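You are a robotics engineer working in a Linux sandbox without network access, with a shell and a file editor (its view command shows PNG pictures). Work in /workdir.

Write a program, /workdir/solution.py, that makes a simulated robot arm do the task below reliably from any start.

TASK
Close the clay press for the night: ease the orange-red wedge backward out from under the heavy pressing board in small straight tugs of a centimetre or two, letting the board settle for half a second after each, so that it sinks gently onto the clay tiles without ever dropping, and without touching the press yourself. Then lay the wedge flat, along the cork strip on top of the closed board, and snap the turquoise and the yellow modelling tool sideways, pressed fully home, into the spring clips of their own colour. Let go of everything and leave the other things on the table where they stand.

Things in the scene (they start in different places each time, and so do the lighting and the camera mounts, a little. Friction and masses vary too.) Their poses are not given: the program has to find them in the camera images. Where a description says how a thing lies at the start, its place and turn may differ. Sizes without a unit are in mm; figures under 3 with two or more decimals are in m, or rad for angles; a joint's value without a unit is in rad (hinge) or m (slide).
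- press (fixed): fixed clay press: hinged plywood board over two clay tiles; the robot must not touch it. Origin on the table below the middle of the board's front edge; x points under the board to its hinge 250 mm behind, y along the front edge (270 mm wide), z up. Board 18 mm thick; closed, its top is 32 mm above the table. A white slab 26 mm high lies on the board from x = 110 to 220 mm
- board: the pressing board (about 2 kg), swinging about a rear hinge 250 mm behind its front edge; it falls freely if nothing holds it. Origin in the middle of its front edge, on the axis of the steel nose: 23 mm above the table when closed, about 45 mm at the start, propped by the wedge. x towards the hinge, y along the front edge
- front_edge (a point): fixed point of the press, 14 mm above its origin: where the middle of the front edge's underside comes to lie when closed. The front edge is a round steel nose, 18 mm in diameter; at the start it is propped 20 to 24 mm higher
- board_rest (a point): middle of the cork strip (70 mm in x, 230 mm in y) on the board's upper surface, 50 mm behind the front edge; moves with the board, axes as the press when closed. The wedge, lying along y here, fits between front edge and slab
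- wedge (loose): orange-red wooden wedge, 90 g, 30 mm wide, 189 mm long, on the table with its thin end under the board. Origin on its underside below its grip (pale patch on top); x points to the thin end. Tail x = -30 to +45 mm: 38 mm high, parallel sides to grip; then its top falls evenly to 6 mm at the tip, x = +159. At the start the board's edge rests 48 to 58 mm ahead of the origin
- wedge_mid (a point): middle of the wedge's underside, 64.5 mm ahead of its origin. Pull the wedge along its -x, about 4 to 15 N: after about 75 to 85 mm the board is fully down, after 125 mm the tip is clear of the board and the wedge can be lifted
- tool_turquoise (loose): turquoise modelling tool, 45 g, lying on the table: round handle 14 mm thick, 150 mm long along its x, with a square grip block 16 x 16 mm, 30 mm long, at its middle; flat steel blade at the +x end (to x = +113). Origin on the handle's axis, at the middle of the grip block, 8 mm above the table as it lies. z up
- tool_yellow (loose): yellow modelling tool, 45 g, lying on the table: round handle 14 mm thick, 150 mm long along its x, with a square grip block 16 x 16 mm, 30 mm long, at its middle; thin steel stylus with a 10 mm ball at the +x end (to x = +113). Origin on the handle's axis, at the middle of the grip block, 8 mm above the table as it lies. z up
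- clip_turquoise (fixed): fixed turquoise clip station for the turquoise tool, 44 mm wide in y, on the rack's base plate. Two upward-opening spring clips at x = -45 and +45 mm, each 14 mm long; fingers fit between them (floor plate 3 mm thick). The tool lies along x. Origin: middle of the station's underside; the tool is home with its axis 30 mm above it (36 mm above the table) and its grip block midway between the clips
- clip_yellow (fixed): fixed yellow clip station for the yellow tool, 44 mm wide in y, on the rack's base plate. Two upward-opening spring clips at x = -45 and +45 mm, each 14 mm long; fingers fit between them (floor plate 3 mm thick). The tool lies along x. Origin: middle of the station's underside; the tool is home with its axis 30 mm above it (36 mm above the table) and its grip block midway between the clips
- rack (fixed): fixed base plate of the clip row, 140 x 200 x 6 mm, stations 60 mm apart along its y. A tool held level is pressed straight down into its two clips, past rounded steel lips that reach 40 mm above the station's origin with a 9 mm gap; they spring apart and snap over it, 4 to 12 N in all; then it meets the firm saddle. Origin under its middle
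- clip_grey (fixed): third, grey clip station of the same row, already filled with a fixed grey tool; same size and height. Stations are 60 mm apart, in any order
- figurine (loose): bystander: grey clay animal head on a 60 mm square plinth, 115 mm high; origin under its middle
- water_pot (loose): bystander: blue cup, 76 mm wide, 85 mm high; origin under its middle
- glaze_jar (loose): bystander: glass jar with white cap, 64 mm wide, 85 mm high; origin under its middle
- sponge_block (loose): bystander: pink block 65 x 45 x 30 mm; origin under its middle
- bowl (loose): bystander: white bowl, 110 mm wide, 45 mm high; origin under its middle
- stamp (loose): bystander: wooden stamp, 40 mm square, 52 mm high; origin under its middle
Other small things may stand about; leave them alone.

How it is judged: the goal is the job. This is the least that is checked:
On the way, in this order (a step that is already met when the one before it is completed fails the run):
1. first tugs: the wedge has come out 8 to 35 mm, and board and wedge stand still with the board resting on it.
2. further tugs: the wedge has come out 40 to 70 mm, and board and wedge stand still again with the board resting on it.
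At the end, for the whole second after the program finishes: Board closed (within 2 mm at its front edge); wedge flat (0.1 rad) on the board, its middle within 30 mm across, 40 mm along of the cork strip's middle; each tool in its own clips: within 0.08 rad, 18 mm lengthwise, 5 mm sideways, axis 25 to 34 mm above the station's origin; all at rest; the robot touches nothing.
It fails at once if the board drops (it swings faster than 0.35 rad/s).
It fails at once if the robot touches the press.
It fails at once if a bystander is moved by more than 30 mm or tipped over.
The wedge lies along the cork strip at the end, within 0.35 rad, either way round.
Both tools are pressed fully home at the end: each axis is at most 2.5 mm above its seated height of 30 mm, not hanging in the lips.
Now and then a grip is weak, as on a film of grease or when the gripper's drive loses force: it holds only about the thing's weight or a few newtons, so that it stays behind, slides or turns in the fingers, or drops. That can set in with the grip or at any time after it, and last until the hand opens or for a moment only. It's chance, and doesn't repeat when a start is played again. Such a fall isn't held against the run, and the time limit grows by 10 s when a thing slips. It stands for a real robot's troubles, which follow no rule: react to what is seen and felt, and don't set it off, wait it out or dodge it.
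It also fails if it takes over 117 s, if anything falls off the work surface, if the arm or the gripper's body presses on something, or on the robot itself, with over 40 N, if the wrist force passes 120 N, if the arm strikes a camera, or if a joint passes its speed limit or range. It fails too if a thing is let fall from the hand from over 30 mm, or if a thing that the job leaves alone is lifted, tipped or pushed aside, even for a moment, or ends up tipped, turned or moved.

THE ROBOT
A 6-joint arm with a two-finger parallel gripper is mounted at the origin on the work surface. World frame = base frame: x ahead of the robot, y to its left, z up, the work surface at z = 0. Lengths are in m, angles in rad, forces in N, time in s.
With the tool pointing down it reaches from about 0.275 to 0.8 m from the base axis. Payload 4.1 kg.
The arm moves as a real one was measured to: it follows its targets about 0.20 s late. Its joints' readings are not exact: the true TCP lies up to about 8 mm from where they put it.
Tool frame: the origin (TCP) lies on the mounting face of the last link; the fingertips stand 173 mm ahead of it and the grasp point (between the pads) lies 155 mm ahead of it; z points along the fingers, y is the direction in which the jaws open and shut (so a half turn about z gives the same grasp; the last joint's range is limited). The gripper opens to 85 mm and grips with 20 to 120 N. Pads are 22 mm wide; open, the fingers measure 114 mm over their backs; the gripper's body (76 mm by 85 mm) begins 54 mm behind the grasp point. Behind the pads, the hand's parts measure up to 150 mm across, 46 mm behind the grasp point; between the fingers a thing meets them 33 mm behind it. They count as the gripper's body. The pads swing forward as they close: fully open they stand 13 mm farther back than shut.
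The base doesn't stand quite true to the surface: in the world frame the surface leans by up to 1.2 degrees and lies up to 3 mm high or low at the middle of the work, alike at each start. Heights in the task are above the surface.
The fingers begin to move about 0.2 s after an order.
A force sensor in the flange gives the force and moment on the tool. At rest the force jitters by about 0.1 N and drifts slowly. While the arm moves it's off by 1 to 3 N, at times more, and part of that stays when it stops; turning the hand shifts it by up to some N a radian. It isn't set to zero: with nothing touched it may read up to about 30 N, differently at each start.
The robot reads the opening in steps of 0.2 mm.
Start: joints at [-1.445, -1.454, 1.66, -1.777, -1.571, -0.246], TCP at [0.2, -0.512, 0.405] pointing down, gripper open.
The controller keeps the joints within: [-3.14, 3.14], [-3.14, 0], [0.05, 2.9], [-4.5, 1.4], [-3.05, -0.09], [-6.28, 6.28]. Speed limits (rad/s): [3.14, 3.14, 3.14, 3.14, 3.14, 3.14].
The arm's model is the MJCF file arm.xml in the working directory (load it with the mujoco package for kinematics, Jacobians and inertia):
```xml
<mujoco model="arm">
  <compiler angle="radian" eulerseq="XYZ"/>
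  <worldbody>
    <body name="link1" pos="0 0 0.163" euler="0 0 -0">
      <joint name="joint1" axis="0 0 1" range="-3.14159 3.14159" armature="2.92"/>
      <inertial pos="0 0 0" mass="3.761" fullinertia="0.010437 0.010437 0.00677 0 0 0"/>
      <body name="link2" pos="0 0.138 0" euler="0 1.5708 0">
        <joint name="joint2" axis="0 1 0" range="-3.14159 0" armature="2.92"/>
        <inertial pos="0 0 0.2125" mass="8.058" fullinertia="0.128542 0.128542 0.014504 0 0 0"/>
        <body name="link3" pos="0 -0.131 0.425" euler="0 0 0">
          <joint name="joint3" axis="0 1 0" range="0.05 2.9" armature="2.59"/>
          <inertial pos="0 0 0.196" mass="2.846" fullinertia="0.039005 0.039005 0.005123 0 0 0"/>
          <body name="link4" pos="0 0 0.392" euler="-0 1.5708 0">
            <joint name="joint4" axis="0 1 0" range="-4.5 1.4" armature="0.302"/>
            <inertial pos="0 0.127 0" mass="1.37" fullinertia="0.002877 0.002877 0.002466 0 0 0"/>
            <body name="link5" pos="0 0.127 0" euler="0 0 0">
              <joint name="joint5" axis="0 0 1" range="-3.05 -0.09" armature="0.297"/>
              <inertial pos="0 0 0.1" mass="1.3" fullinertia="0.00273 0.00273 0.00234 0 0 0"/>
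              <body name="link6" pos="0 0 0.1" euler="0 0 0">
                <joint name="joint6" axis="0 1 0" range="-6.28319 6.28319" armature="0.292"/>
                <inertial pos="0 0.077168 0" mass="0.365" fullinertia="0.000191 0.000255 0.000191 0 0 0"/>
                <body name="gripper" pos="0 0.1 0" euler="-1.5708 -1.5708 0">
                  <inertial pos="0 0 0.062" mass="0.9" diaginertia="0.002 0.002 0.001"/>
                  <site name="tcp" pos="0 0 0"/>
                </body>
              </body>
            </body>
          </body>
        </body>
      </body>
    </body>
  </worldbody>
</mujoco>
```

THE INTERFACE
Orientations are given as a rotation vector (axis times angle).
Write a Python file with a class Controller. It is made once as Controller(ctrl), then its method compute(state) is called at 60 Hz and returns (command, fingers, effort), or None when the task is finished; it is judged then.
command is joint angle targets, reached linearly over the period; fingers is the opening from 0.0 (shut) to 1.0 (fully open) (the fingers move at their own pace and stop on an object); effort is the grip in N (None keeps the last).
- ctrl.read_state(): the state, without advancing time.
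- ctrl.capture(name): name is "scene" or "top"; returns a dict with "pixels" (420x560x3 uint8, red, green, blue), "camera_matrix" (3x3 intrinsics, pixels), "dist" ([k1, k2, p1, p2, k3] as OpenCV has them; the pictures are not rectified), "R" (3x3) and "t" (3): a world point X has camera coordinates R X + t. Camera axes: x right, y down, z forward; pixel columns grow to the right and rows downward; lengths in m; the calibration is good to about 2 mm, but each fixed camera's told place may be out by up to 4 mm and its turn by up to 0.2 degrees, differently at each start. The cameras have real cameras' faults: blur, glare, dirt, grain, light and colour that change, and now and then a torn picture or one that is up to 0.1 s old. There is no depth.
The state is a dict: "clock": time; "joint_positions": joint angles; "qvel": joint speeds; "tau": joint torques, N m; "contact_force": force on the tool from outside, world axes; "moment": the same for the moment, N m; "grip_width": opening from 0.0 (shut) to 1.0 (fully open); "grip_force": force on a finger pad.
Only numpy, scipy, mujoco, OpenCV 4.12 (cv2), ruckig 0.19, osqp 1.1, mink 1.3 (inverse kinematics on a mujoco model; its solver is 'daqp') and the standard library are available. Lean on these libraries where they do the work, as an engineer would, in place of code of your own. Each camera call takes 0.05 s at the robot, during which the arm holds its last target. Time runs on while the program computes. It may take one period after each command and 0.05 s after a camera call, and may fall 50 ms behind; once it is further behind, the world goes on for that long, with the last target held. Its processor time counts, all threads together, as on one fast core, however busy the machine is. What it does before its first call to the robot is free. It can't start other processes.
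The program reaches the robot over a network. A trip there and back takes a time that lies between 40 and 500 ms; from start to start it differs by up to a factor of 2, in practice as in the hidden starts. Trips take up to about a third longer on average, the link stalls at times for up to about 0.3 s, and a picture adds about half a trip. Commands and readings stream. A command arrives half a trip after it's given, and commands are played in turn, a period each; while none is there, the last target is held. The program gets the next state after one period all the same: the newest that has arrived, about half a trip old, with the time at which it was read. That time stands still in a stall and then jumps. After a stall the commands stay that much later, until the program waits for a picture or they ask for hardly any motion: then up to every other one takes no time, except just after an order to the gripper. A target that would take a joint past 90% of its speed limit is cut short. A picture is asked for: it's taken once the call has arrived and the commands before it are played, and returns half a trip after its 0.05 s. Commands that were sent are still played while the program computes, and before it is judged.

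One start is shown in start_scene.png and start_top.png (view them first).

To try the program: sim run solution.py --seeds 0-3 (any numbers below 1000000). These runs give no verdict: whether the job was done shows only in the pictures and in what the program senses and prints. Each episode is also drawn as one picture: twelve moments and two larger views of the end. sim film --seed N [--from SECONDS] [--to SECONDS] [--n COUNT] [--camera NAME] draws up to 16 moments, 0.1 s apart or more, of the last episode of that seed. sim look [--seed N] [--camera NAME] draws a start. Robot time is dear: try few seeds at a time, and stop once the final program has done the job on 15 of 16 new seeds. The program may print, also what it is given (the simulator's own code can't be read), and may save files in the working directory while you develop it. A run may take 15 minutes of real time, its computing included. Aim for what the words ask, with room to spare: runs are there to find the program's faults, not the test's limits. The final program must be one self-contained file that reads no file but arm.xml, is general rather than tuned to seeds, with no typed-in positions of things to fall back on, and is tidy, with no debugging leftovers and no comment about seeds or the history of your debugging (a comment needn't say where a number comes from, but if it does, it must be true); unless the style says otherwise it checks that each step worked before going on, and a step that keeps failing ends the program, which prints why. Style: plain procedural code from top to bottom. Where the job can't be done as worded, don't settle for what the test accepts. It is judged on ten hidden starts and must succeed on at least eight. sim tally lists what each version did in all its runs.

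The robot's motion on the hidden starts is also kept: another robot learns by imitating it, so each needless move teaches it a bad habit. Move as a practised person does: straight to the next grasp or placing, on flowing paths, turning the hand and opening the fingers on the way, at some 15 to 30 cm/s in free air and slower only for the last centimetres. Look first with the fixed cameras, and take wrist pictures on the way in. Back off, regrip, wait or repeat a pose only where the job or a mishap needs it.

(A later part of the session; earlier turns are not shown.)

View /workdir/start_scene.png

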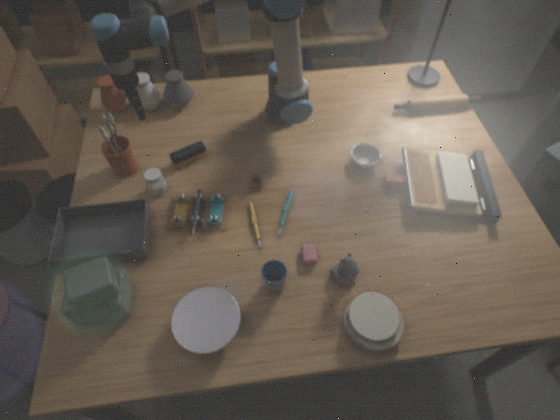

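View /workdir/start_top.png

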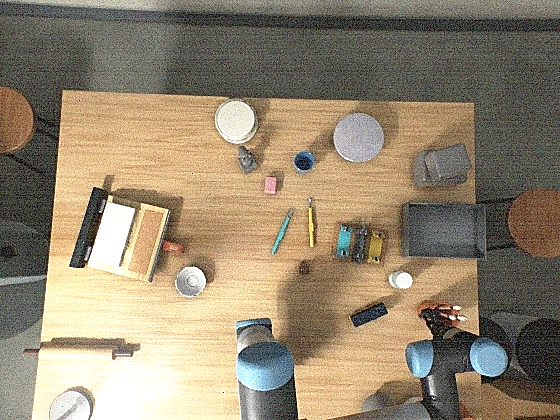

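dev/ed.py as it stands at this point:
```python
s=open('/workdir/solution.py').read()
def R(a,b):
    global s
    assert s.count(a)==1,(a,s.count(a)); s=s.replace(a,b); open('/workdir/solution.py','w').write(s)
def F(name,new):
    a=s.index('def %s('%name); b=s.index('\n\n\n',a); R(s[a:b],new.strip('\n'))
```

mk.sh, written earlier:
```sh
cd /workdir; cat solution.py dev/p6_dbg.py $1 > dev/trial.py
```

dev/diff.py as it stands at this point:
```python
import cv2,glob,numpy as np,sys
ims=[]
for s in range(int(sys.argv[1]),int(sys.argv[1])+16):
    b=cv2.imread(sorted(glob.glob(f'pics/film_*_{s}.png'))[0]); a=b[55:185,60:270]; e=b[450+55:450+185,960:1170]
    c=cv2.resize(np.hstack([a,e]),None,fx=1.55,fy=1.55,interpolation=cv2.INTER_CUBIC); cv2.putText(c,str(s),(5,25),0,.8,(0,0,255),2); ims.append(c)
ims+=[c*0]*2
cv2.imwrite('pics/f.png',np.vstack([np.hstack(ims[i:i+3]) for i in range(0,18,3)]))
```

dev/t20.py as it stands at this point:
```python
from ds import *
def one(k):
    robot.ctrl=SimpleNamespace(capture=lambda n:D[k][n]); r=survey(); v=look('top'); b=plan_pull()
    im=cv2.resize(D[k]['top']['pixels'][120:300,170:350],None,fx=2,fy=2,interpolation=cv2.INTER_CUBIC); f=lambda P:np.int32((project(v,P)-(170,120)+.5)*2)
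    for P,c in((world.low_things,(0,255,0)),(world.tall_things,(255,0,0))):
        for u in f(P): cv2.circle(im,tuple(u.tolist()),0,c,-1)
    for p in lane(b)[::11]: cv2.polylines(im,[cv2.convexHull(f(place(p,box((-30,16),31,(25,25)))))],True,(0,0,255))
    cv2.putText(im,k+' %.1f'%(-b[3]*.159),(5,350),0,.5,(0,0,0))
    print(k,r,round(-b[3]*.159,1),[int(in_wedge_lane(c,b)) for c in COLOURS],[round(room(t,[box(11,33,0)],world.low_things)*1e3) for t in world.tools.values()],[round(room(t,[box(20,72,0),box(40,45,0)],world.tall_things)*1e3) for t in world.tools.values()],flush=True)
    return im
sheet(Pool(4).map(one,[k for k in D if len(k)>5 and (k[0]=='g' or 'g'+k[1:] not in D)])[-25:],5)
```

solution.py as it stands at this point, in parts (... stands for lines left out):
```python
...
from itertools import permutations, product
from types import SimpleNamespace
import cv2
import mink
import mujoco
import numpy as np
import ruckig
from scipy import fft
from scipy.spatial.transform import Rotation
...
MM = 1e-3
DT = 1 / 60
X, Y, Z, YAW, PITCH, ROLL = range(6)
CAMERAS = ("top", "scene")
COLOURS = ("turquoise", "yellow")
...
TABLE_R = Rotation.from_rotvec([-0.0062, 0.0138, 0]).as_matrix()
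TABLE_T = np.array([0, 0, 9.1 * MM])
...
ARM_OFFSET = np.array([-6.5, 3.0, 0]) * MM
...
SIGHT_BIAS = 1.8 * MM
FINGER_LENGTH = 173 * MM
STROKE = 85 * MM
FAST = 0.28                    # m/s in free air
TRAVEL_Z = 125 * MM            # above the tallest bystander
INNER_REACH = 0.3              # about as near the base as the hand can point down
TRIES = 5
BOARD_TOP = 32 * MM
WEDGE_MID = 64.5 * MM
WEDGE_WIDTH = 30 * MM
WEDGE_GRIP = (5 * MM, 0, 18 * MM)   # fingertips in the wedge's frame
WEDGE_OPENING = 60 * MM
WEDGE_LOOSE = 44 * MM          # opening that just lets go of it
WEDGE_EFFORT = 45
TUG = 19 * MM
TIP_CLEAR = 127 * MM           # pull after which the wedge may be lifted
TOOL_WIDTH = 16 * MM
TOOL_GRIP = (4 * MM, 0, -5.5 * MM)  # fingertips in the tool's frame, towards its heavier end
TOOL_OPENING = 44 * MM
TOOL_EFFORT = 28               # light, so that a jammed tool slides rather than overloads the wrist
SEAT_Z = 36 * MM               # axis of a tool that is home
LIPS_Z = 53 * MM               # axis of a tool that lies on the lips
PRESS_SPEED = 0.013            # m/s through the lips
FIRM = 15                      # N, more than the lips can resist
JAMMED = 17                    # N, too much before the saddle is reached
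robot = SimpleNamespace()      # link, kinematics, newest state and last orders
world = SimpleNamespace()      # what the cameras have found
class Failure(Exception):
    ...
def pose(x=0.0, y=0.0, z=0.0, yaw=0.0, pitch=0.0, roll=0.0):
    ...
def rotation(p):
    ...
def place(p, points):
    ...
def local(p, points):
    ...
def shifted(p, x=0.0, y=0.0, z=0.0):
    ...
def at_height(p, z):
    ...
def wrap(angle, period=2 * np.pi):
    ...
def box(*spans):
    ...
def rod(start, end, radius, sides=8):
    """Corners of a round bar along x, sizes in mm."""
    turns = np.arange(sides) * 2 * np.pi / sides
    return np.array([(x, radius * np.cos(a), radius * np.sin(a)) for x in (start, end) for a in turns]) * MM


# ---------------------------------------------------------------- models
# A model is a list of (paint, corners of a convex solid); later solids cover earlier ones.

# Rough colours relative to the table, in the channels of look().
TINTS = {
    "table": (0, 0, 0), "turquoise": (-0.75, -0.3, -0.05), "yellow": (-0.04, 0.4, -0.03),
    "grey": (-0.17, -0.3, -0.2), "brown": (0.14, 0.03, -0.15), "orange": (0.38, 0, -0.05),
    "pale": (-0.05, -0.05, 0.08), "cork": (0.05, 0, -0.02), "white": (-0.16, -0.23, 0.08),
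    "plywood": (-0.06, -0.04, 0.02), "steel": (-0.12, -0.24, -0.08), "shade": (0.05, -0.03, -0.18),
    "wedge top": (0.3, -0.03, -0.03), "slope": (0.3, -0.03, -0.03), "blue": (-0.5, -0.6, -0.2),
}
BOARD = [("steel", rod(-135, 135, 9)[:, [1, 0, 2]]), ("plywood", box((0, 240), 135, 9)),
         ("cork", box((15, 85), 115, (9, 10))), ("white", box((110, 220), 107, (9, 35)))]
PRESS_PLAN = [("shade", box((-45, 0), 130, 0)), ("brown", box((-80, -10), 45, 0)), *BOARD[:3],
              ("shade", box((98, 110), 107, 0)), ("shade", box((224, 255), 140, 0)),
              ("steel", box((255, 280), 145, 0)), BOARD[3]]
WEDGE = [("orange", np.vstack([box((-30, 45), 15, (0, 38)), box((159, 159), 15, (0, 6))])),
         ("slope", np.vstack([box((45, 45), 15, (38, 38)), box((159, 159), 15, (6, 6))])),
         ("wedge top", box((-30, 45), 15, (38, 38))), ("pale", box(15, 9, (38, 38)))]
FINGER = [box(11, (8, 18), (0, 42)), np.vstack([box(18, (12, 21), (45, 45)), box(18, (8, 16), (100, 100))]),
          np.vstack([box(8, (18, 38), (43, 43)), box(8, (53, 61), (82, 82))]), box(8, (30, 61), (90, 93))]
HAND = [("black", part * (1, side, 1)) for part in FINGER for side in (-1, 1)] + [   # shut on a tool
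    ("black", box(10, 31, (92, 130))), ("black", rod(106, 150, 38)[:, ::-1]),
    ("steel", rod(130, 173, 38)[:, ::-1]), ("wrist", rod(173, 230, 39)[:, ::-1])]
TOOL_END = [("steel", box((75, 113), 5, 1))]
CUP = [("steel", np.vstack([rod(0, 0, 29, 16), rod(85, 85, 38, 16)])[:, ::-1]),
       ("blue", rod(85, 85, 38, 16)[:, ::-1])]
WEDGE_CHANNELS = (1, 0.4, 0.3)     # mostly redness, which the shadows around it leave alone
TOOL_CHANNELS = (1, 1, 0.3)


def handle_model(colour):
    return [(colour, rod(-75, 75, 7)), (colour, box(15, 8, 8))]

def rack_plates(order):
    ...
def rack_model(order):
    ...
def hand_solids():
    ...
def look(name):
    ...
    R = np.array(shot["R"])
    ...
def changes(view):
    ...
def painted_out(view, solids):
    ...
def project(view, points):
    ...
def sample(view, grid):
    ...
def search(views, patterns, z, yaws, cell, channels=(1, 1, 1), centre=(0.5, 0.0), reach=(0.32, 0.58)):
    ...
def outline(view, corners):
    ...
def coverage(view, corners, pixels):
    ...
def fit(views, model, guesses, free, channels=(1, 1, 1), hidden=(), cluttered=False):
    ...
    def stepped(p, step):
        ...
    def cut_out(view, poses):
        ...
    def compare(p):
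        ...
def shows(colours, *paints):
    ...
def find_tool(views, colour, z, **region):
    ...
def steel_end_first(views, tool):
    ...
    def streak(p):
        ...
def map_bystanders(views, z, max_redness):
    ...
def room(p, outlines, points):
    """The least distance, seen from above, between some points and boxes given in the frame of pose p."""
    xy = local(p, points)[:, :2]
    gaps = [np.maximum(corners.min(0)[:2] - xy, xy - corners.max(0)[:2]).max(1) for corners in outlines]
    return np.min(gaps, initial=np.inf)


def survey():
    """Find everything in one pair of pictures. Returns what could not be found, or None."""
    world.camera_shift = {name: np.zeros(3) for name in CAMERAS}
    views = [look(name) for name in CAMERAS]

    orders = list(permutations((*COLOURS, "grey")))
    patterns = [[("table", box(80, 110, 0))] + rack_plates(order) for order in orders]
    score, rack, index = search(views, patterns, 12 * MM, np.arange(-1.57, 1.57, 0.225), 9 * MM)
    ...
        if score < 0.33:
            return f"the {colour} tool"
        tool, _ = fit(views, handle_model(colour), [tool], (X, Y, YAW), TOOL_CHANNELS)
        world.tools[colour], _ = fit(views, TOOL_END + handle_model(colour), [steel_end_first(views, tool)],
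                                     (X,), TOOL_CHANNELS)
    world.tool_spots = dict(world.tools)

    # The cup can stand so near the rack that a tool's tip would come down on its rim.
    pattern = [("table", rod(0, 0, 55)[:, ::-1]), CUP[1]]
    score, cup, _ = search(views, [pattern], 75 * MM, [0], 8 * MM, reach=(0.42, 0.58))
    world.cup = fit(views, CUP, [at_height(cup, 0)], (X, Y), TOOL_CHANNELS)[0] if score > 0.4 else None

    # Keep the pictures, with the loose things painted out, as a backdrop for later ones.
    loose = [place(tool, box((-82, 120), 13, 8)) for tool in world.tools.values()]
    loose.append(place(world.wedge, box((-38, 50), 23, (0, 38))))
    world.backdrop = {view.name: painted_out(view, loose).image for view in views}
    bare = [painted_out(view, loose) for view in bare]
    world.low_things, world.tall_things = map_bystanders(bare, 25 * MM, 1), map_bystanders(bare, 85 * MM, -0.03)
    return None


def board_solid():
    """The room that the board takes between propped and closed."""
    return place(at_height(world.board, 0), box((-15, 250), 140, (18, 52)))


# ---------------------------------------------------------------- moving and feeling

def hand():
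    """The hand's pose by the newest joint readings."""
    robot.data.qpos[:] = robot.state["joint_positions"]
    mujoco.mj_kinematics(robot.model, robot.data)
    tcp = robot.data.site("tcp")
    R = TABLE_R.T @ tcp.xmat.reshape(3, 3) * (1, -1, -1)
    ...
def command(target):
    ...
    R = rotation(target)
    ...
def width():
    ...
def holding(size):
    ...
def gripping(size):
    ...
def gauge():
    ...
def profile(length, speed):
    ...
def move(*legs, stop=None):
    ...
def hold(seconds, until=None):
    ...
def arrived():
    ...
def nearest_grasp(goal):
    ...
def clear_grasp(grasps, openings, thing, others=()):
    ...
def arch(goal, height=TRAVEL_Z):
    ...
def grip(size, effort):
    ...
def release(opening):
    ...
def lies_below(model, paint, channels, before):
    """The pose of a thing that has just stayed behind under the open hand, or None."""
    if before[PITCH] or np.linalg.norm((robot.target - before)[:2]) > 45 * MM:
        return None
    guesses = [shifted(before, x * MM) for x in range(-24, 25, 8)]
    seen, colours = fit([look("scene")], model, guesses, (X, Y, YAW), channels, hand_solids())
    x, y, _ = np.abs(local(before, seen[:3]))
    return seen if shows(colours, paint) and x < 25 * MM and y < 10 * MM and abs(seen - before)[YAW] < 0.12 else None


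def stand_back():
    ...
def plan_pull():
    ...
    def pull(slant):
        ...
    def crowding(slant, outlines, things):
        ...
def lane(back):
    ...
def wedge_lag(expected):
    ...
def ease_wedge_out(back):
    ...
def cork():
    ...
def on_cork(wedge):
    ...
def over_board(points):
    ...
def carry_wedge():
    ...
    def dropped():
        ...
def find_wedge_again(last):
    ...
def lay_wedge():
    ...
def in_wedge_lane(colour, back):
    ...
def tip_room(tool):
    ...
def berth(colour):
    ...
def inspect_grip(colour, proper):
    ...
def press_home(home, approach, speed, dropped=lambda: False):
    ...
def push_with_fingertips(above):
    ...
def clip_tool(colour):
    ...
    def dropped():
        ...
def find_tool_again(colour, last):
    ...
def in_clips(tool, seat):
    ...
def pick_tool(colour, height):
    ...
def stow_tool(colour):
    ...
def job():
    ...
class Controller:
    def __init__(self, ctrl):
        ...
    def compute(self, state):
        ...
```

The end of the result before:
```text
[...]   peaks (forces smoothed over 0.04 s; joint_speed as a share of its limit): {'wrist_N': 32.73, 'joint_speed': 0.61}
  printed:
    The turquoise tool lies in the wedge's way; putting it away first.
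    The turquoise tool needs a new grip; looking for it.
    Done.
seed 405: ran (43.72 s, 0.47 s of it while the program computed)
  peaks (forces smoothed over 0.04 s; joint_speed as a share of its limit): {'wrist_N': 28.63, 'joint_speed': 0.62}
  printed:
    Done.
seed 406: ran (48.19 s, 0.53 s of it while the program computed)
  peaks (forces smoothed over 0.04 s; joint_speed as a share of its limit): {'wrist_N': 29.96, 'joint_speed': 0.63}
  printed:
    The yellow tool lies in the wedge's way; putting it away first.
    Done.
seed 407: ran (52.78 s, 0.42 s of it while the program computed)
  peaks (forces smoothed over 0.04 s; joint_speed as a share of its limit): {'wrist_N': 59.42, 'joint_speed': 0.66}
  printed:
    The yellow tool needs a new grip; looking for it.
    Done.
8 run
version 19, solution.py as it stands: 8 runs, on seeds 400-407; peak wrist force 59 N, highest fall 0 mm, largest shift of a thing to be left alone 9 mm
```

```bash
cd /workdir; cat > dev/diff.py <<'E'
import cv2,glob,numpy as np,sys
ims=[]
for s in range(int(sys.argv[1]),int(sys.argv[1])+8):
    b=cv2.imread(sorted(glob.glob(f'pics/film_*_{s}.png'))[-1]); a=b[45:185,30:270]; e=b[450+45:450+185,930:1170]
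    d=cv2.GaussianBlur(a/a.mean()-e/e.mean(),(0,0),.6); d=np.clip(128+(d-np.median(d))*400,0,255).astype(np.uint8)
    c=cv2.resize(np.hstack([a,d]),None,fx=2,fy=2,interpolation=cv2.INTER_CUBIC); cv2.putText(c,str(s),(5,25),0,.8,(0,0,255),2); ims.append(c)
cv2.imwrite('pics/f.png',np.vstack([np.hstack(ims[i:i+2]) for i in range(0,8,2)]))
E
python dev/diff.py 400
```

View /workdir/pics/f.png

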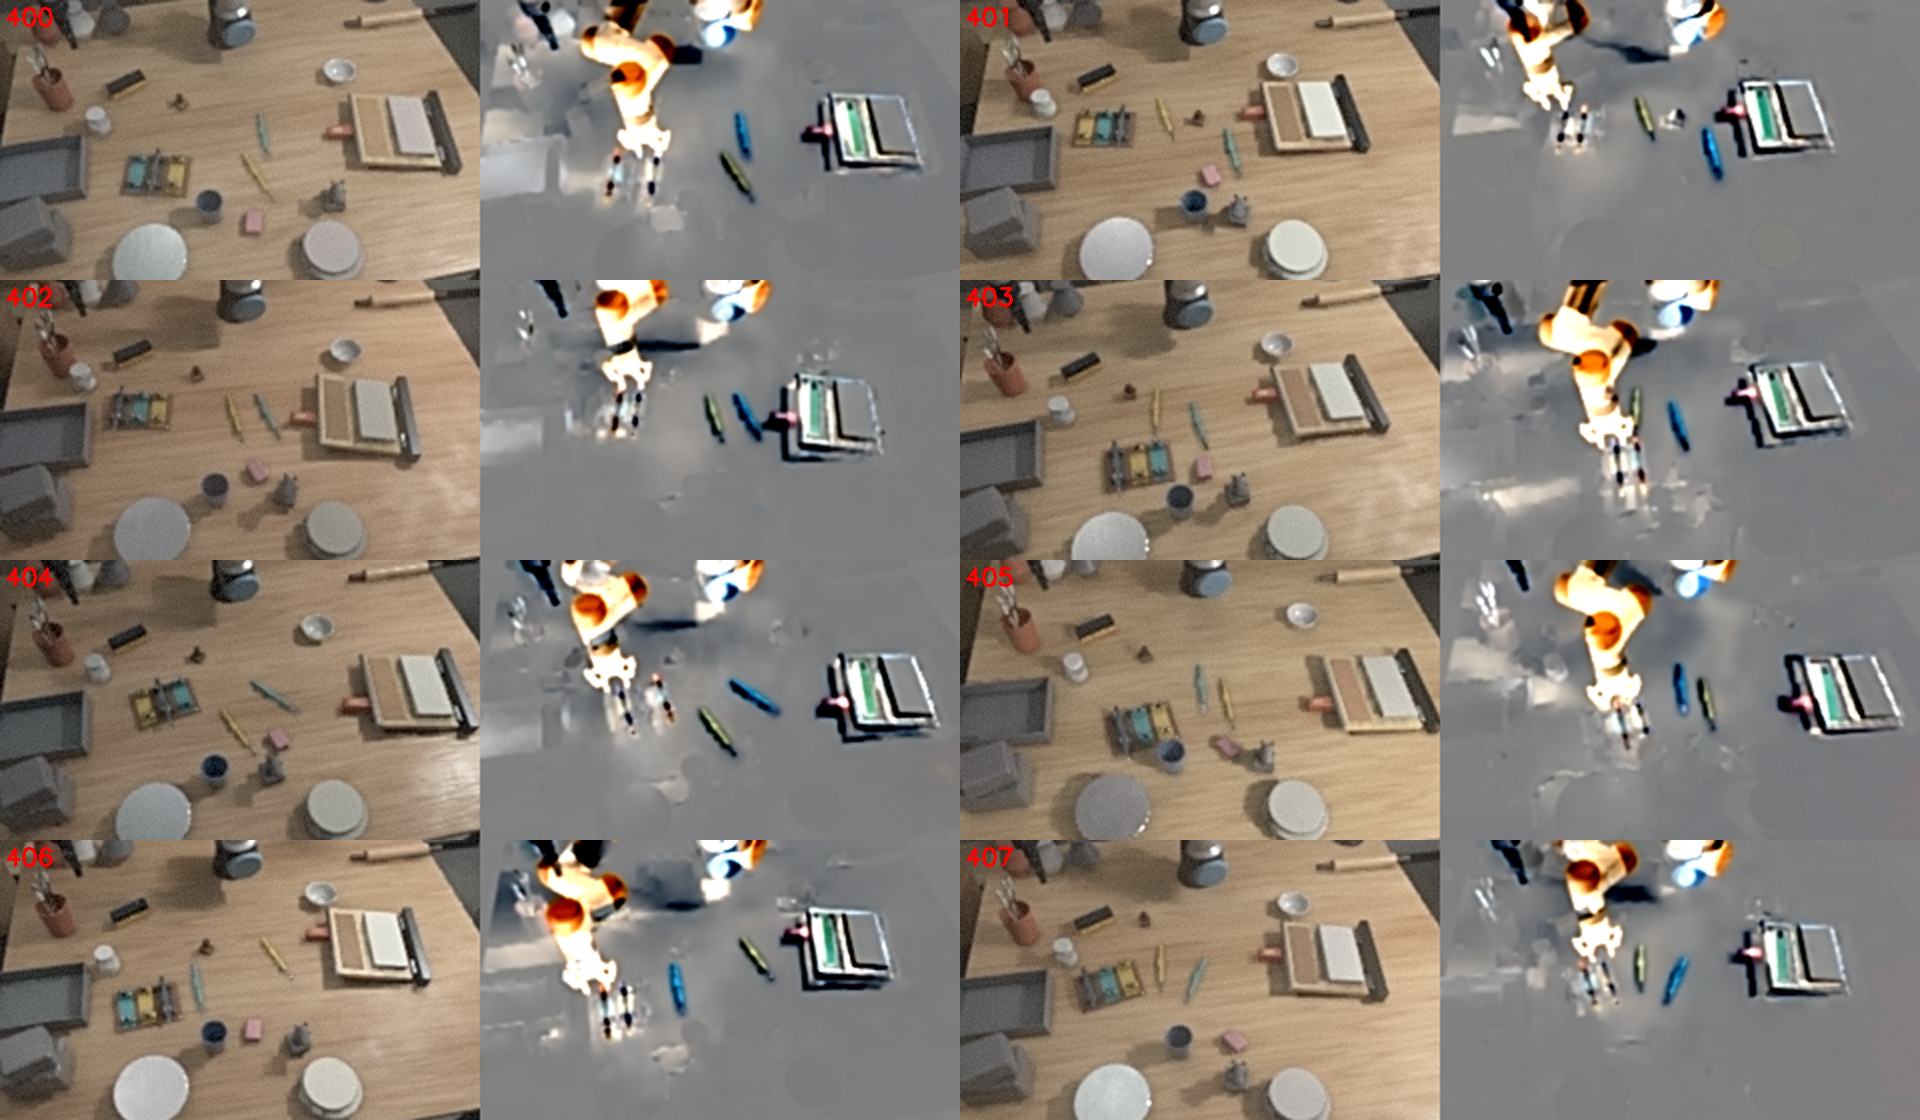

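```bash
cd /workdir/dev; python - <<'E'
from ed import R,F
R('''"blue": (-0.5, -0.6, -0.2),''','''"blue": (-0.5, -0.6, -0.2),\n    "dark wood": (0.1, -0.03, -0.2),''')
R("WEDGE_CHANNELS = ",'STAMP = [("dark wood", box(20, 20, (0, 20))), ("dark wood", rod(20, 52, 12)[:, ::-1])]\nWEDGE_CHANNELS = ')
R("""85 * MM, -0.03)
""","""85 * MM, -0.03)

    # The stamp has the hue of the table, so it is found by its shape.
    pattern = [("table", rod(0, 0, 44)[:, ::-1]), ("dark wood", rod(0, 0, 22)[:, ::-1])]
    score, stamp, _ = search(bare, [pattern], 25 * MM, [0], 5 * MM)
    if score > 0.35:
        guesses = [pose(*stamp[:2], 0, yaw) for yaw in (0, 0.4, 0.8, 1.2)]
        stamp, _ = fit(views, STAMP, guesses, (X, Y, YAW), (1, 1, 0.6))
        base = [(x, y, 0) for x, y in product(np.linspace(-20 * MM, 20 * MM, 6), repeat=2)]
        world.low_things = np.vstack([world.low_things, place(stamp, base)])
""")
E
cd ..; sh dev/mk.sh; sim run dev/trial.py --seeds 401,402 | grep -v "fit insp"; sim tally | tail -2
sed -i 's/\[120:300,170:350\]/[130:310,180:360]/;s/(170,120)/(180,130)/' dev/t20.py; sed -i '1a import trial\ns0=trial.search; sc=[]\ndef ss(*a,**k): r=s0(*a,**k); sc.append(r[0]); return r\ntrial.search=ss' dev/t20.py; sed -i 's/print(k,r,/print(k,r,round(sc[-1],2),/' dev/t20.py; OMP_NUM_THREADS=1 python dev/t20.py
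```

View /workdir/pics/f.png

```text
seed 401: ran (45.68 s, 0.55 s of it while the program computed)
  peaks (forces smoothed over 0.04 s; joint_speed as a share of its limit): {'wrist_N': 32.33, 'joint_speed': 0.68}
  printed:
    Slanting the pull by 22 degrees to pass a bystander.
    16.79 ease_wedge_out [[2, 2, 2, 6, 6, 6, 6], [-1, -1, -1, -2, -2, -3, -3]]
    18.41   fit carry_wedge [ 6.  -0.  -4.7] [0.    0.011] [ 0.38 -0.02]
    21.49   fit carry_wedge [ 4.6 -7.4  0. ] [0. 0.] [0.41 0.22]
    21.49 carry_wedge True
    28.01 inspect_grip [-0.5 -1.7]
    31.82 press_home home lips 5.5 side -4.3 end F [-7.9  3.  20.1] M [0.95 2.38 0.03] dz 0.2
    37.98 inspect_grip [1.5 2.6]
    41.78 press_home home lips 5.4 side -0.5 end F [-7.4  6.2 20.9] M [ 1.86  2.33 -0.06] dz 0.3
    Done.
    log data/r_489147.pkl
seed 402: ran (44.35 s, 0.94 s of it while the program computed)
  peaks (forces smoothed over 0.04 s; joint_speed as a share of its limit): {'wrist_N': 31.28, 'joint_speed': 0.64}
  printed:
    The turquoise tool lies in the wedge's way; putting it away first.
    8.60 inspect_grip [-0.3 -3.4]
    12.22 press_home home lips 5.2 side -1.8 end F [-8.7  5.  20.9] M [ 1.42  2.51 -0.01] dz 0.3
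    26.71 ease_wedge_out [[1, 1, 2, 1, 1, 2, 1], [0, 0, 0, 0, 0, -1, -1]]
    28.22   fit carry_wedge [ 1.7 -0.   1.2] [0.    0.022] [ 0.52 -0.01]
    31.30   fit carry_wedge [  2.4 -10.    0. ] [0. 0.] [0.47 0.25]
    31.30 carry_wedge True
    37.33 inspect_grip [0.6 1.8]
    40.85 press_home home lips 5.1 side 0.8 end F [-9.2  6.9 20.7] M [ 2.    2.62 -0.05] dz 0.2
    Done.
    log data/r_578539.pkl
seed 401 drawn, picture: /workdir/pics/film_86_401.png
seed 402 drawn, picture: /workdir/pics/film_86_402.png
2 run
version 20, dev/trial.py: 2 runs, on seeds 401-402; peak wrist force 32 N, highest fall 0 mm, largest shift of a thing to be left alone 0 mm
The program as it stands hasn't run.
g_500836 None 0.58 -0.0 [0, 1] [162, 39] [99, 93]
g_385187 None 0.68 -0.0 [0, 0] [76, 70] [219, 26]
g_429886 None 0.69 -0.0 [0, 0] [55, 58] [150, 99]
g_554790 None 0.56 -0.0 [1, 1] [98, 106] [167, 177]
g_410028 None 0.62 -0.0 [0, 0] [157, 143] [209, 188]
g_508723 None 0.69 -0.0 [0, 0] [114, 116] [92, 179]
g_482965 None 0.62 -0.0 [0, 0] [89, 65] [248, 110]
g_613139 None 0.68 -0.0 [0, 0] [75, 20] [208, 69]
g_624152 None 0.61 -0.0 [0, 0] [131, 123] [157, 124]
g_679395 None 0.71 -0.0 [0, 0] [139, 57] [182, 187]
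g_702671 None 0.57 -0.0 [0, 0] [25, 126] [229, 168]
g_780433 None 0.63 -0.0 [0, 1] [89, 143] [177, 123]
g_661882 None 0.63 -0.0 [1, 0] [112, 80] [199, 75]
g_685691 None 0.61 -0.0 [0, 0] [113, 55] [95, 137]
g_741742 None 0.63 -0.0 [0, 0] [25, 74] [59, 189]
g_922539 None 0.69 -0.0 [0, 0] [52, 88] [133, 175]
r_468234 None 0.68 -0.0 [0, 0] [116, 176] [174, 130]
Slanting the pull by 22 degrees to pass a bystander.
r_489147 None 0.7 0.4 [0, 0] [52, 45] [125, 299]
r_578539 None 0.61 -0.0 [1, 0] [153, 133] [165, 196]
r_597155 None 0.65 -0.0 [0, 1] [51, 118] [150, 142]
r_486409 None 0.61 -0.0 [0, 0] [106, 26] [226, 137]
r_555189 None 0.68 -0.0 [0, 1] [120, 162] [127, 106]
r_586193 None 0.63 -0.0 [0, 0] [73, 119] [91, 188]
Slanting the pull by 11 degrees to pass a bystander.
r_627855 None 0.57 0.2 [0, 1] [95, 42] [176, 153]
r_674038 None 0.63 -0.0 [0, 0] [86, 163] [99, 180]
r_787388 None 0.54 -0.0 [1, 0] [112, 68] [171, 89]
Slanting the pull by 6 degrees to pass a bystander.
r_677648 None 0.65 0.1 [1, 0] [59, 128] [155, 205]
r_817953 None 0.65 -0.0 [1, 0] [53, 118] [112, 185]
```

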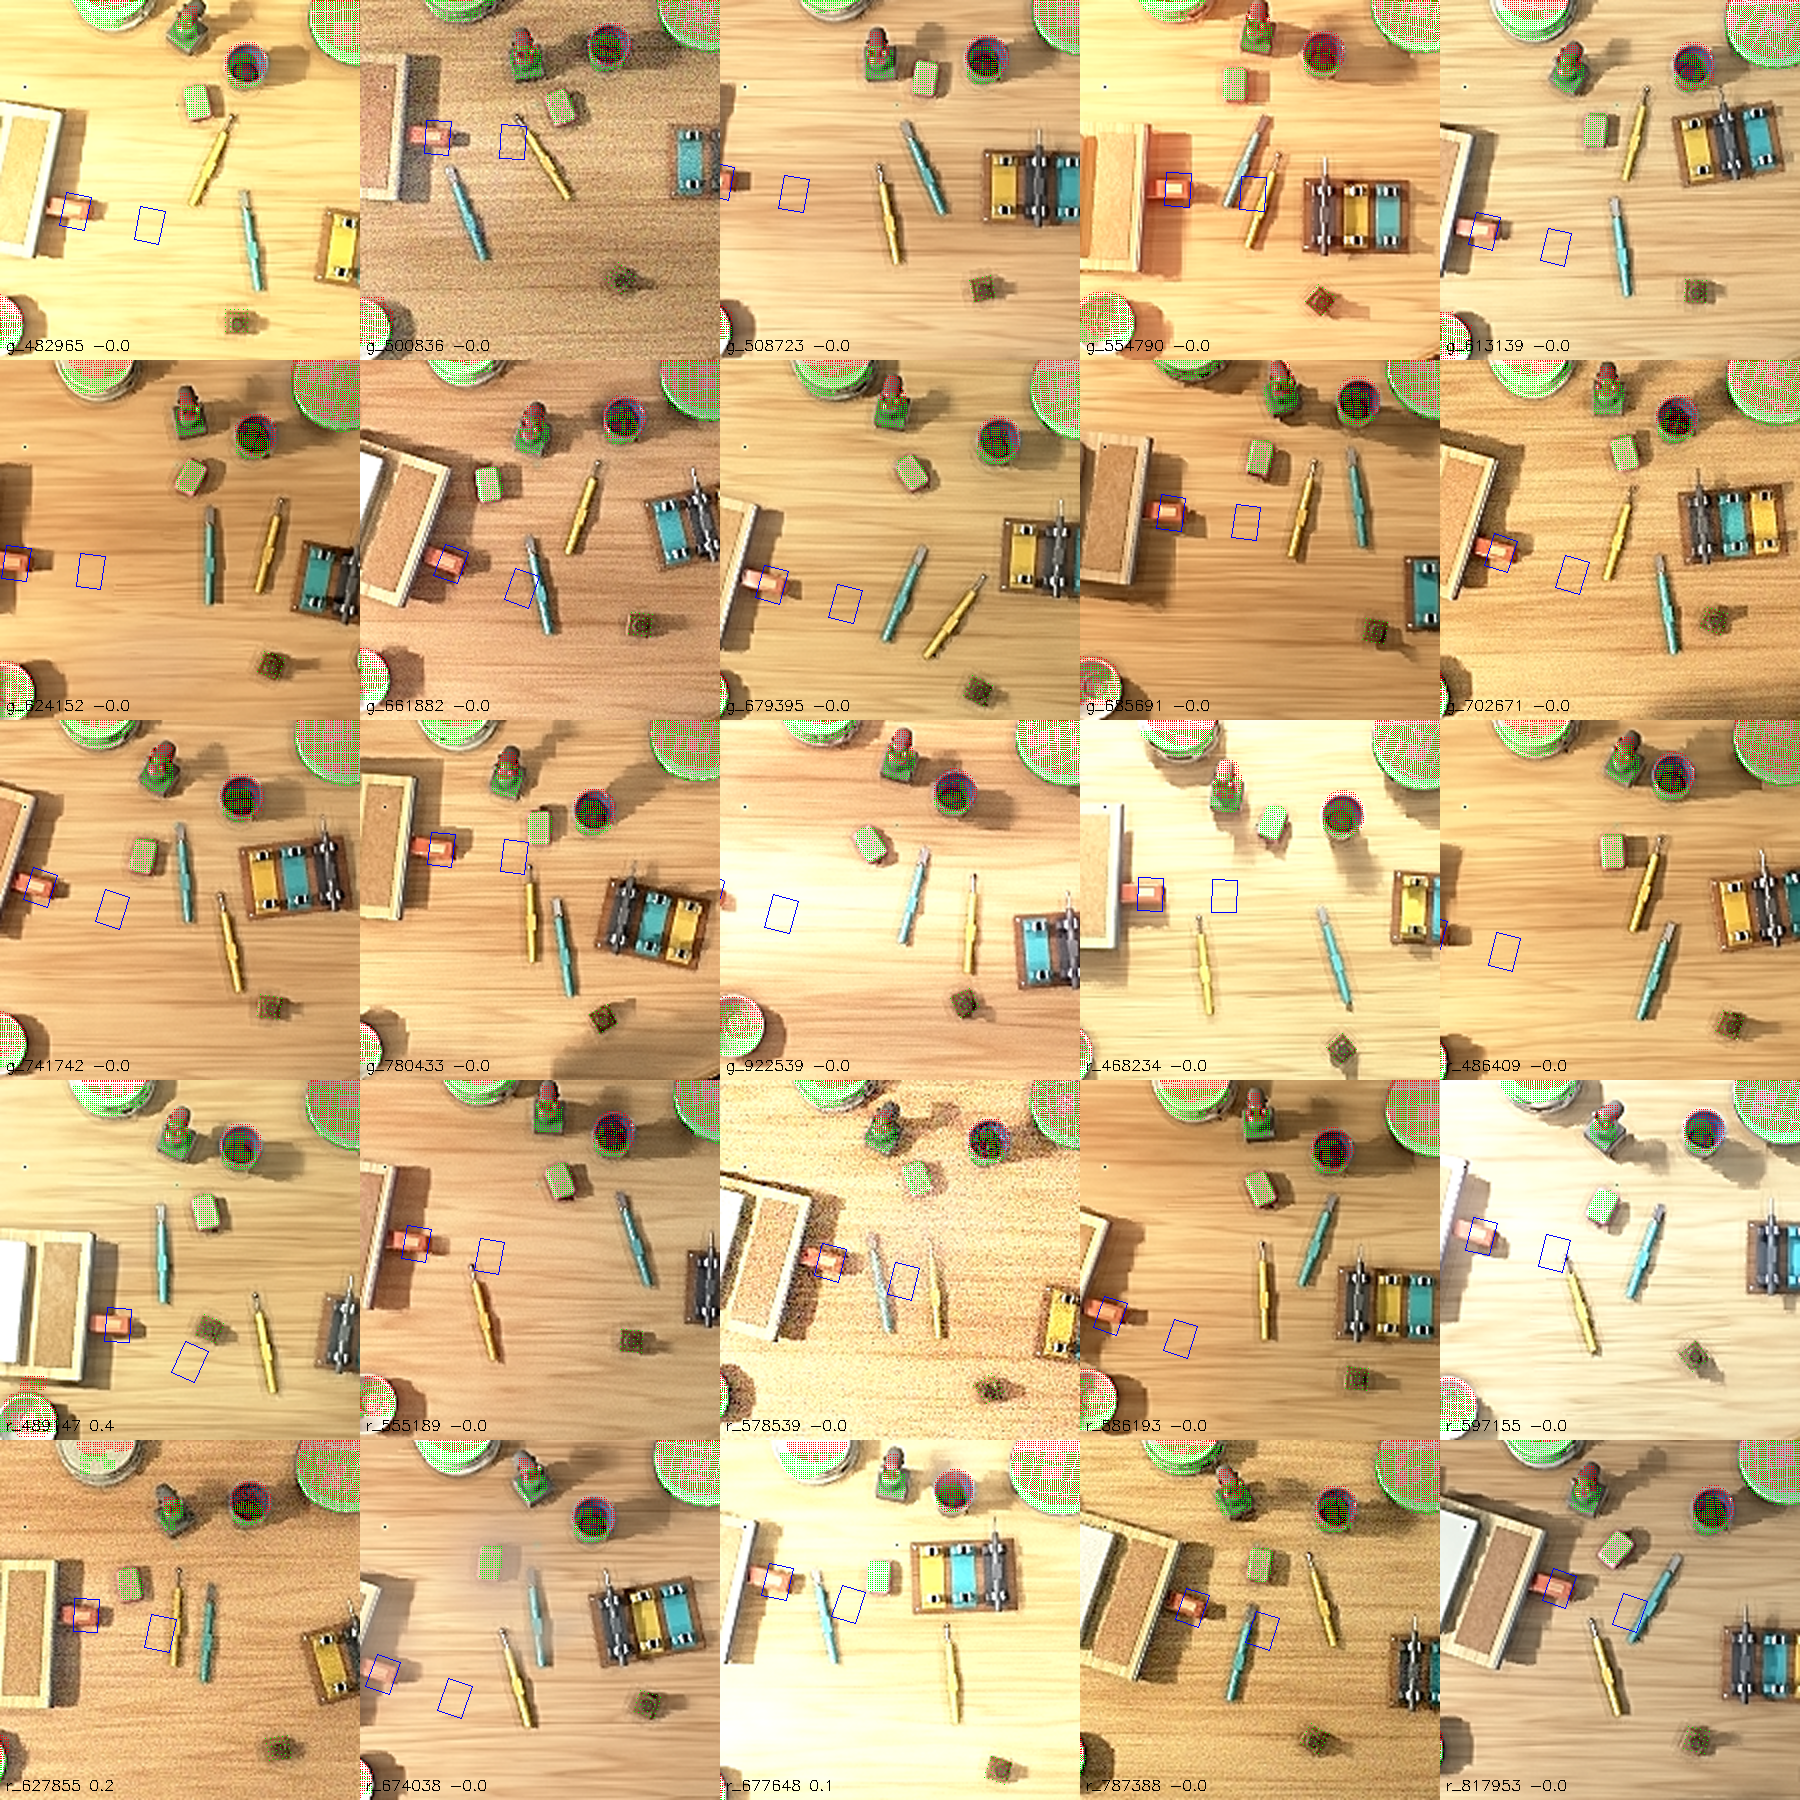

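```bash
cd /workdir/dev; python - <<'E'
from ed import R,F
import ed
a=ed.s.index("    # The cup can stand"); b=ed.s.index("    # Keep the pictures"); cup=ed.s[a:b]; R(cup,"")
a=ed.s.index("    bare = [painted_out(view, loose)"); b=ed.s.index("    return None\n",a); rest=ed.s[a:b]
R(rest,"    find_bystanders(views, [painted_out(view, loose) for view in bare])\n")
R("def survey(",'def find_bystanders(views, bare):\n    """Note what the hand must keep clear of. In the `bare` views the job\'s own things are painted out."""\n'+rest.split("\n",1)[1]+"\n"+cup+"\ndef survey(")
E
cd ..; python -m pyflakes solution.py; awk 'length>120' solution.py; sed -n '/^def map_bystanders/,/^# -.*moving/p;/^def plan_pull/,/^def cork/p' solution.py; sim run solution.py --seeds 500-507 | grep -v drawn; sim tally | tail -1
```

```text
def map_bystanders(views, z, max_redness):
    """Points at height z that both cameras see as bluer than the wood: grey, white, blue or pink things."""
    grid = np.stack(np.meshgrid(np.arange(0.25, 0.9, 4 * MM), np.arange(-0.45, 0.45, 4 * MM), [z]), -1)[:, :, 0]
    plans = np.array([cv2.blur(sample(view, grid), (3, 3)) for view in views])
    plans -= np.median(plans, (1, 2), keepdims=True)
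    redness, blueness = plans[..., 0], -plans[..., 1]
    taken = (blueness.min(0) > 0.08) & (blueness.mean(0) > 0.15) & (redness.min(0) < max_redness)
    return grid[cv2.morphologyEx(np.uint8(taken), cv2.MORPH_OPEN, np.ones((5, 5))) > 0]


def room(p, outlines, points):
    """The least distance, seen from above, between some points and boxes given in the frame of pose p."""
    xy = local(p, points)[:, :2]
    gaps = [np.maximum(corners.min(0)[:2] - xy, xy - corners.max(0)[:2]).max(1) for corners in outlines]
    return np.min(gaps, initial=np.inf)


def find_bystanders(views, bare):
    """Note what the hand must keep clear of. In the `bare` views the job's own things are painted out."""
    world.low_things, world.tall_things = map_bystanders(bare, 25 * MM, 1), map_bystanders(bare, 85 * MM, -0.03)

    # The stamp has the hue of the table, so it is found by its shape.
    pattern = [("table", rod(0, 0, 44)[:, ::-1]), ("dark wood", rod(0, 0, 22)[:, ::-1])]
    score, stamp, _ = search(bare, [pattern], 25 * MM, [0], 5 * MM)
    if score > 0.35:
        guesses = [pose(*stamp[:2], 0, yaw) for yaw in (0, 0.4, 0.8, 1.2)]
        stamp, _ = fit(views, STAMP, guesses, (X, Y, YAW), (1, 1, 0.6))
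        base = [(x, y, 0) for x, y in product(np.linspace(-20 * MM, 20 * MM, 6), repeat=2)]
        world.low_things = np.vstack([world.low_things, place(stamp, base)])

    # The cup can stand so near the rack that a tool's tip would come down on its rim.
    pattern = [("table", rod(0, 0, 55)[:, ::-1]), CUP[1]]
    score, cup, _ = search(views, [pattern], 75 * MM, [0], 8 * MM, reach=(0.42, 0.58))
    world.cup = fit(views, CUP, [at_height(cup, 0)], (X, Y), TOOL_CHANNELS)[0] if score > 0.4 else None


def survey():
    """Find everything in one pair of pictures. Returns what could not be found, or None."""
    world.camera_shift = {name: np.zeros(3) for name in CAMERAS}
    views = [look(name) for name in CAMERAS]

    orders = list(permutations((*COLOURS, "grey")))
    patterns = [[("table", box(80, 110, 0))] + rack_plates(order) for order in orders]
    score, rack, index = search(views, patterns, 12 * MM, np.arange(-1.57, 1.57, 0.225), 9 * MM)
    if score < 0.45:
        return "the rack"
    racks = [fit([view], rack_model(orders[index]), [at_height(rack, 0)], (X, Y, YAW))[0] for view in views]
    if np.abs(racks[0] - racks[1]).max() > 0.03:
        return "the rack"
    world.rack = np.mean(racks, 0)
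    world.seats = {c: shifted(world.rack, 0, y * MM, SEAT_Z) for c, y in zip(orders[index], (-60, 0, 60))}
    world.stowed, world.jams, world.creep = ["grey"], [], {}
    world.camera_shift = {view.name: (seen - world.rack)[:3] for view, seen in zip(views, racks)}

    score, board, _ = search(views, [PRESS_PLAN], 55 * MM, np.arange(0, 6.28, 0.13), 9 * MM, reach=(0.36, 0.72))
    if score < 0.45:
        return "the press"
    world.board, _ = fit(views, BOARD, [pose(*board[:2], 45 * MM, board[YAW], 22 / 250)], (X, Y, YAW))

    # The wedge lies square to the press; its tail is redder than the table on both sides of it.
    press = at_height(world.board, 0)
    front = np.array([[(x, y, 22) for x in (-78, -74, -70, -38, -32)] for y in range(-160, 161, 4)]) * MM
    ridge = 0
    for view in views:
        redness = np.convolve(sample(view, place(press, front))[..., 0].mean(1), np.ones(7) / 7, "same")
        ridge += redness[11:-11] - np.maximum(redness[:-22], redness[22:])
    tail = shifted(press, -53 * MM, front[11 + ridge.argmax(), 0, Y])
    world.wedge, colours = fit(views, WEDGE, [tail], (X, Y), WEDGE_CHANNELS, [board_solid()])
    if not shows(colours, "orange") or np.abs(world.wedge - tail).max() > 16 * MM:
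        return "the wedge"

    world.tools = {}
    fixtures = [place(world.rack, box(72, 102, (0, 30))), place(press, box((-10, 290), 145, (0, 55)))]
    bare = [painted_out(view, fixtures) for view in views]
    for colour in COLOURS:
        score, tool = find_tool(bare, colour, TOOL_WIDTH / 2)
        if score < 0.33:
            return f"the {colour} tool"
        tool, _ = fit(views, handle_model(colour), [tool], (X, Y, YAW), TOOL_CHANNELS)
        world.tools[colour], _ = fit(views, TOOL_END + handle_model(colour), [steel_end_first(views, tool)],
                                     (X,), TOOL_CHANNELS)
    world.tool_spots = dict(world.tools)

    # Keep the pictures, with the loose things painted out, as a backdrop for later ones.
    loose = [place(tool, box((-82, 120), 13, 8)) for tool in world.tools.values()]
    loose.append(place(world.wedge, box((-38, 50), 23, (0, 38))))
    world.backdrop = {view.name: painted_out(view, loose).image for view in views}
    find_bystanders(views, [painted_out(view, loose) for view in bare])
    return None


def board_solid():
    """The room that the board takes between propped and closed."""
    return place(at_height(world.board, 0), box((-15, 250), 140, (18, 52)))


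# ---------------------------------------------------------------- moving and feeling
def plan_pull():
    """The wedge's change of pose per metre of pull.

    It is straight back. Only to pass a bystander does the tail follow a slanting line, the tip trailing in its lane.
    """
    def pull(slant):
        return shifted(world.wedge, -1, slant) - world.wedge + pose(yaw=-slant / (159 * MM))

    def crowding(slant, outlines, things):
        return np.array([max(10 * MM - room(p, outlines, things), 0) for p in lane(pull(slant))])

    low = [box((-30, 45), 15, 0), box((-6, 16), 31, 0)], world.low_things      # tail and fingers
    tall = [box((-35, 45), 45, 0), box((-12, 22), 70, 0)], world.tall_things   # the hand's body and knuckles
    slants = [0] if not (crowding(0, *low).any() or crowding(0, *tall).any()) else np.arange(-7, 8) / 10
    slant = min(slants, key=lambda s: (crowding(s, *low) + crowding(s, *tall)).sum() + 5 * MM * abs(s))
    if crowding(slant, *low).max() > 15 * MM:
        raise Failure("the wedge cannot come out without pushing something aside")
    if slant:
        print(f"Slanting the pull by {np.degrees(np.arctan(slant)):.0f} degrees to pass a bystander.")
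    return pull(slant)


def lane(back):
    """Poses of the wedge on its way out."""
    return [world.wedge + out * back for out in np.linspace(0, TIP_CLEAR + 12 * MM, 12)]


def wedge_lag(expected):
    """How far the wedge is seen to have stayed behind after a tug."""
    guesses = [shifted(expected, x * MM) for x in range(-12, 25, 6)]
    seen, colours = fit([look("scene")], WEDGE, guesses, (X, Y), WEDGE_CHANNELS, [board_solid()] + hand_solids())
    return min(local(expected, seen[:3])[X], TUG + 2 * MM) if shows(colours, "orange") else 0


def ease_wedge_out(back):
    """Draw the wedge out tug by tug, watching that it comes along. Ends with the wedge in hand."""
    out, robot.opening = 0.0, WEDGE_OPENING
    for attempt in range(TRIES):
        grasp = nearest_grasp(shifted(world.wedge, *WEDGE_GRIP))
        yield from move(*([(grasp + out * back, 0.08, 0)] if attempt else arch(grasp)))
        following, behind = (yield from grip(WEDGE_WIDTH, WEDGE_EFFORT)), 0
        while following and out - max(behind, 0) < TIP_CLEAR:
            out += TUG
            yield from move((grasp + out * back + pose(z=0.7 * MM), 0.05, 0))   # barely off the table
            yield from hold(0.5)
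            behind = wedge_lag(world.wedge + out * back)
            if behind > 10 * MM or not gripping(WEDGE_WIDTH):
                out, following = max(out - behind, 0), False
            elif behind < -6 * MM:   # gripped further forward than was thought
                out, grasp = out - behind, grasp + behind * back
        if following:
            world.wedge = world.wedge + out * back
            return
        print("The wedge did not come along; taking a new grip.")
        yield from release(WEDGE_LOOSE)
    raise Failure("the wedge keeps slipping out of the fingers")


def cork():
seed 500: ran (52.98 s, 0.62 s of it while the program computed)
  peaks (forces smoothed over 0.04 s; joint_speed as a share of its limit): {'wrist_N': 30.36, 'joint_speed': 0.61}
  printed:
    The yellow tool lies in the wedge's way; putting it away first.
    The wedge did not come along; taking a new grip.
    The wedge did not come along; taking a new grip.
    The turquoise tool slid in the fingers; pushing it home with the fingertips.
    Done.
seed 501: ran (46.48 s, 0.7 s of it while the program computed)
  peaks (forces smoothed over 0.04 s; joint_speed as a share of its limit): {'wrist_N': 27.29, 'joint_speed': 0.63}
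  printed:
    Done.
seed 502: ran (46.83 s, 0.7 s of it while the program computed)
  peaks (forces smoothed over 0.04 s; joint_speed as a share of its limit): {'wrist_N': 31.32, 'joint_speed': 0.62}
  printed:
    The yellow tool lies in the wedge's way; putting it away first.
    Done.
seed 503: ran (50.68 s, 0.49 s of it while the program computed)
  peaks (forces smoothed over 0.04 s; joint_speed as a share of its limit): {'wrist_N': 29.49, 'joint_speed': 0.62}
  printed:
    The yellow tool slid in the fingers; pushing it home with the fingertips.
    Done.
seed 504: ran (47.35 s, 0.85 s of it while the program computed)
  peaks (forces smoothed over 0.04 s; joint_speed as a share of its limit): {'wrist_N': 31.74, 'joint_speed': 0.66}
  printed:
    Done.
seed 505: ran (47.98 s, 0.57 s of it while the program computed)
  peaks (forces smoothed over 0.04 s; joint_speed as a share of its limit): {'wrist_N': 33.1, 'joint_speed': 0.6}
  printed:
    Done.
seed 506: ran (47.55 s, 0.5 s of it while the program computed)
  peaks (forces smoothed over 0.04 s; joint_speed as a share of its limit): {'wrist_N': 31.37, 'joint_speed': 0.61}
  printed:
    The turquoise tool lies in the wedge's way; putting it away first.
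    Done.
seed 507: ran (44.93 s, 0.48 s of it while the program computed)
  peaks (forces smoothed over 0.04 s; joint_speed as a share of its limit): {'wrist_N': 68.3, 'joint_speed': 0.64}
  printed:
    The turquoise tool lies in the wedge's way; putting it away first.
    Done.
8 run
version 21, solution.py as it stands: 8 runs, on seeds 500-507; peak wrist force 68 N, highest fall 0 mm, largest shift of a thing to be left alone 0 mm
```

```bash
cd /workdir; sim run solution.py --seeds 508-515 | grep -v drawn; sim tally | tail -3; ls film_*50* film_*51*
```

```text
seed 508: ran (48.13 s, 0.61 s of it while the program computed)
  peaks (forces smoothed over 0.04 s; joint_speed as a share of its limit): {'wrist_N': 32.04, 'joint_speed': 0.59}
  printed:
    Done.
seed 509: ran (47.88 s, 0.62 s of it while the program computed)
  peaks (forces smoothed over 0.04 s; joint_speed as a share of its limit): {'wrist_N': 35.75, 'joint_speed': 0.6}
  printed:
    Slanting the pull by -22 degrees to pass a bystander.
    Done.
seed 510: ran (47.19 s, 0.62 s of it while the program computed)
  peaks (forces smoothed over 0.04 s; joint_speed as a share of its limit): {'wrist_N': 32.41, 'joint_speed': 0.64}
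  printed:
    The wedge did not come along; taking a new grip.
    Done.
seed 511: ran (46.87 s, 0.47 s of it while the program computed)
  peaks (forces smoothed over 0.04 s; joint_speed as a share of its limit): {'wrist_N': 32.31, 'joint_speed': 0.64}
  printed:
    Done.
seed 512: ran (47.61 s, 0.69 s of it while the program computed)
  peaks (forces smoothed over 0.04 s; joint_speed as a share of its limit): {'wrist_N': 29.61, 'joint_speed': 0.6}
  printed:
    The yellow tool lies in the wedge's way; putting it away first.
    Done.
seed 513: ran (62.72 s, 2.88 s of it while the program computed)
  peaks (forces smoothed over 0.04 s; joint_speed as a share of its limit): {'wrist_N': 15.1, 'joint_speed': 0.29}
  printed:
    The wedge slipped on its way to the cork strip; looking for it.
    The wedge slipped on its way to the cork strip; looking for it.
    The wedge slipped on its way to the cork strip; looking for it.
    The wedge slipped on its way to the cork strip; looking for it.
    Giving up: the wedge keeps slipping.
seed 514: ran (45.63 s, 0.36 s of it while the program computed)
  peaks (forces smoothed over 0.04 s; joint_speed as a share of its limit): {'wrist_N': 27.31, 'joint_speed': 0.62}
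  printed:
    The turquoise tool lies in the wedge's way; putting it away first.
    Done.
seed 515: ran (45.27 s, 0.55 s of it while the program computed)
  peaks (forces smoothed over 0.04 s; joint_speed as a share of its limit): {'wrist_N': 29.09, 'joint_speed': 0.6}
  printed:
    Done.
8 run
version 19, solution.py: 8 runs, on seeds 400-407; peak wrist force 59 N, highest fall 0 mm, largest shift of a thing to be left alone 9 mm
version 20, dev/trial.py: 2 runs, on seeds 401-402; peak wrist force 32 N, highest fall 0 mm, largest shift of a thing to be left alone 0 mm
version 21, solution.py as it stands: 16 runs, on seeds 500-515; peak wrist force 68 N, highest fall 0 mm, largest shift of a thing to be left alone 0 mm
ls: cannot access 'film_*50*': No such file or directory
ls: cannot access 'film_*51*': No such file or directory
```

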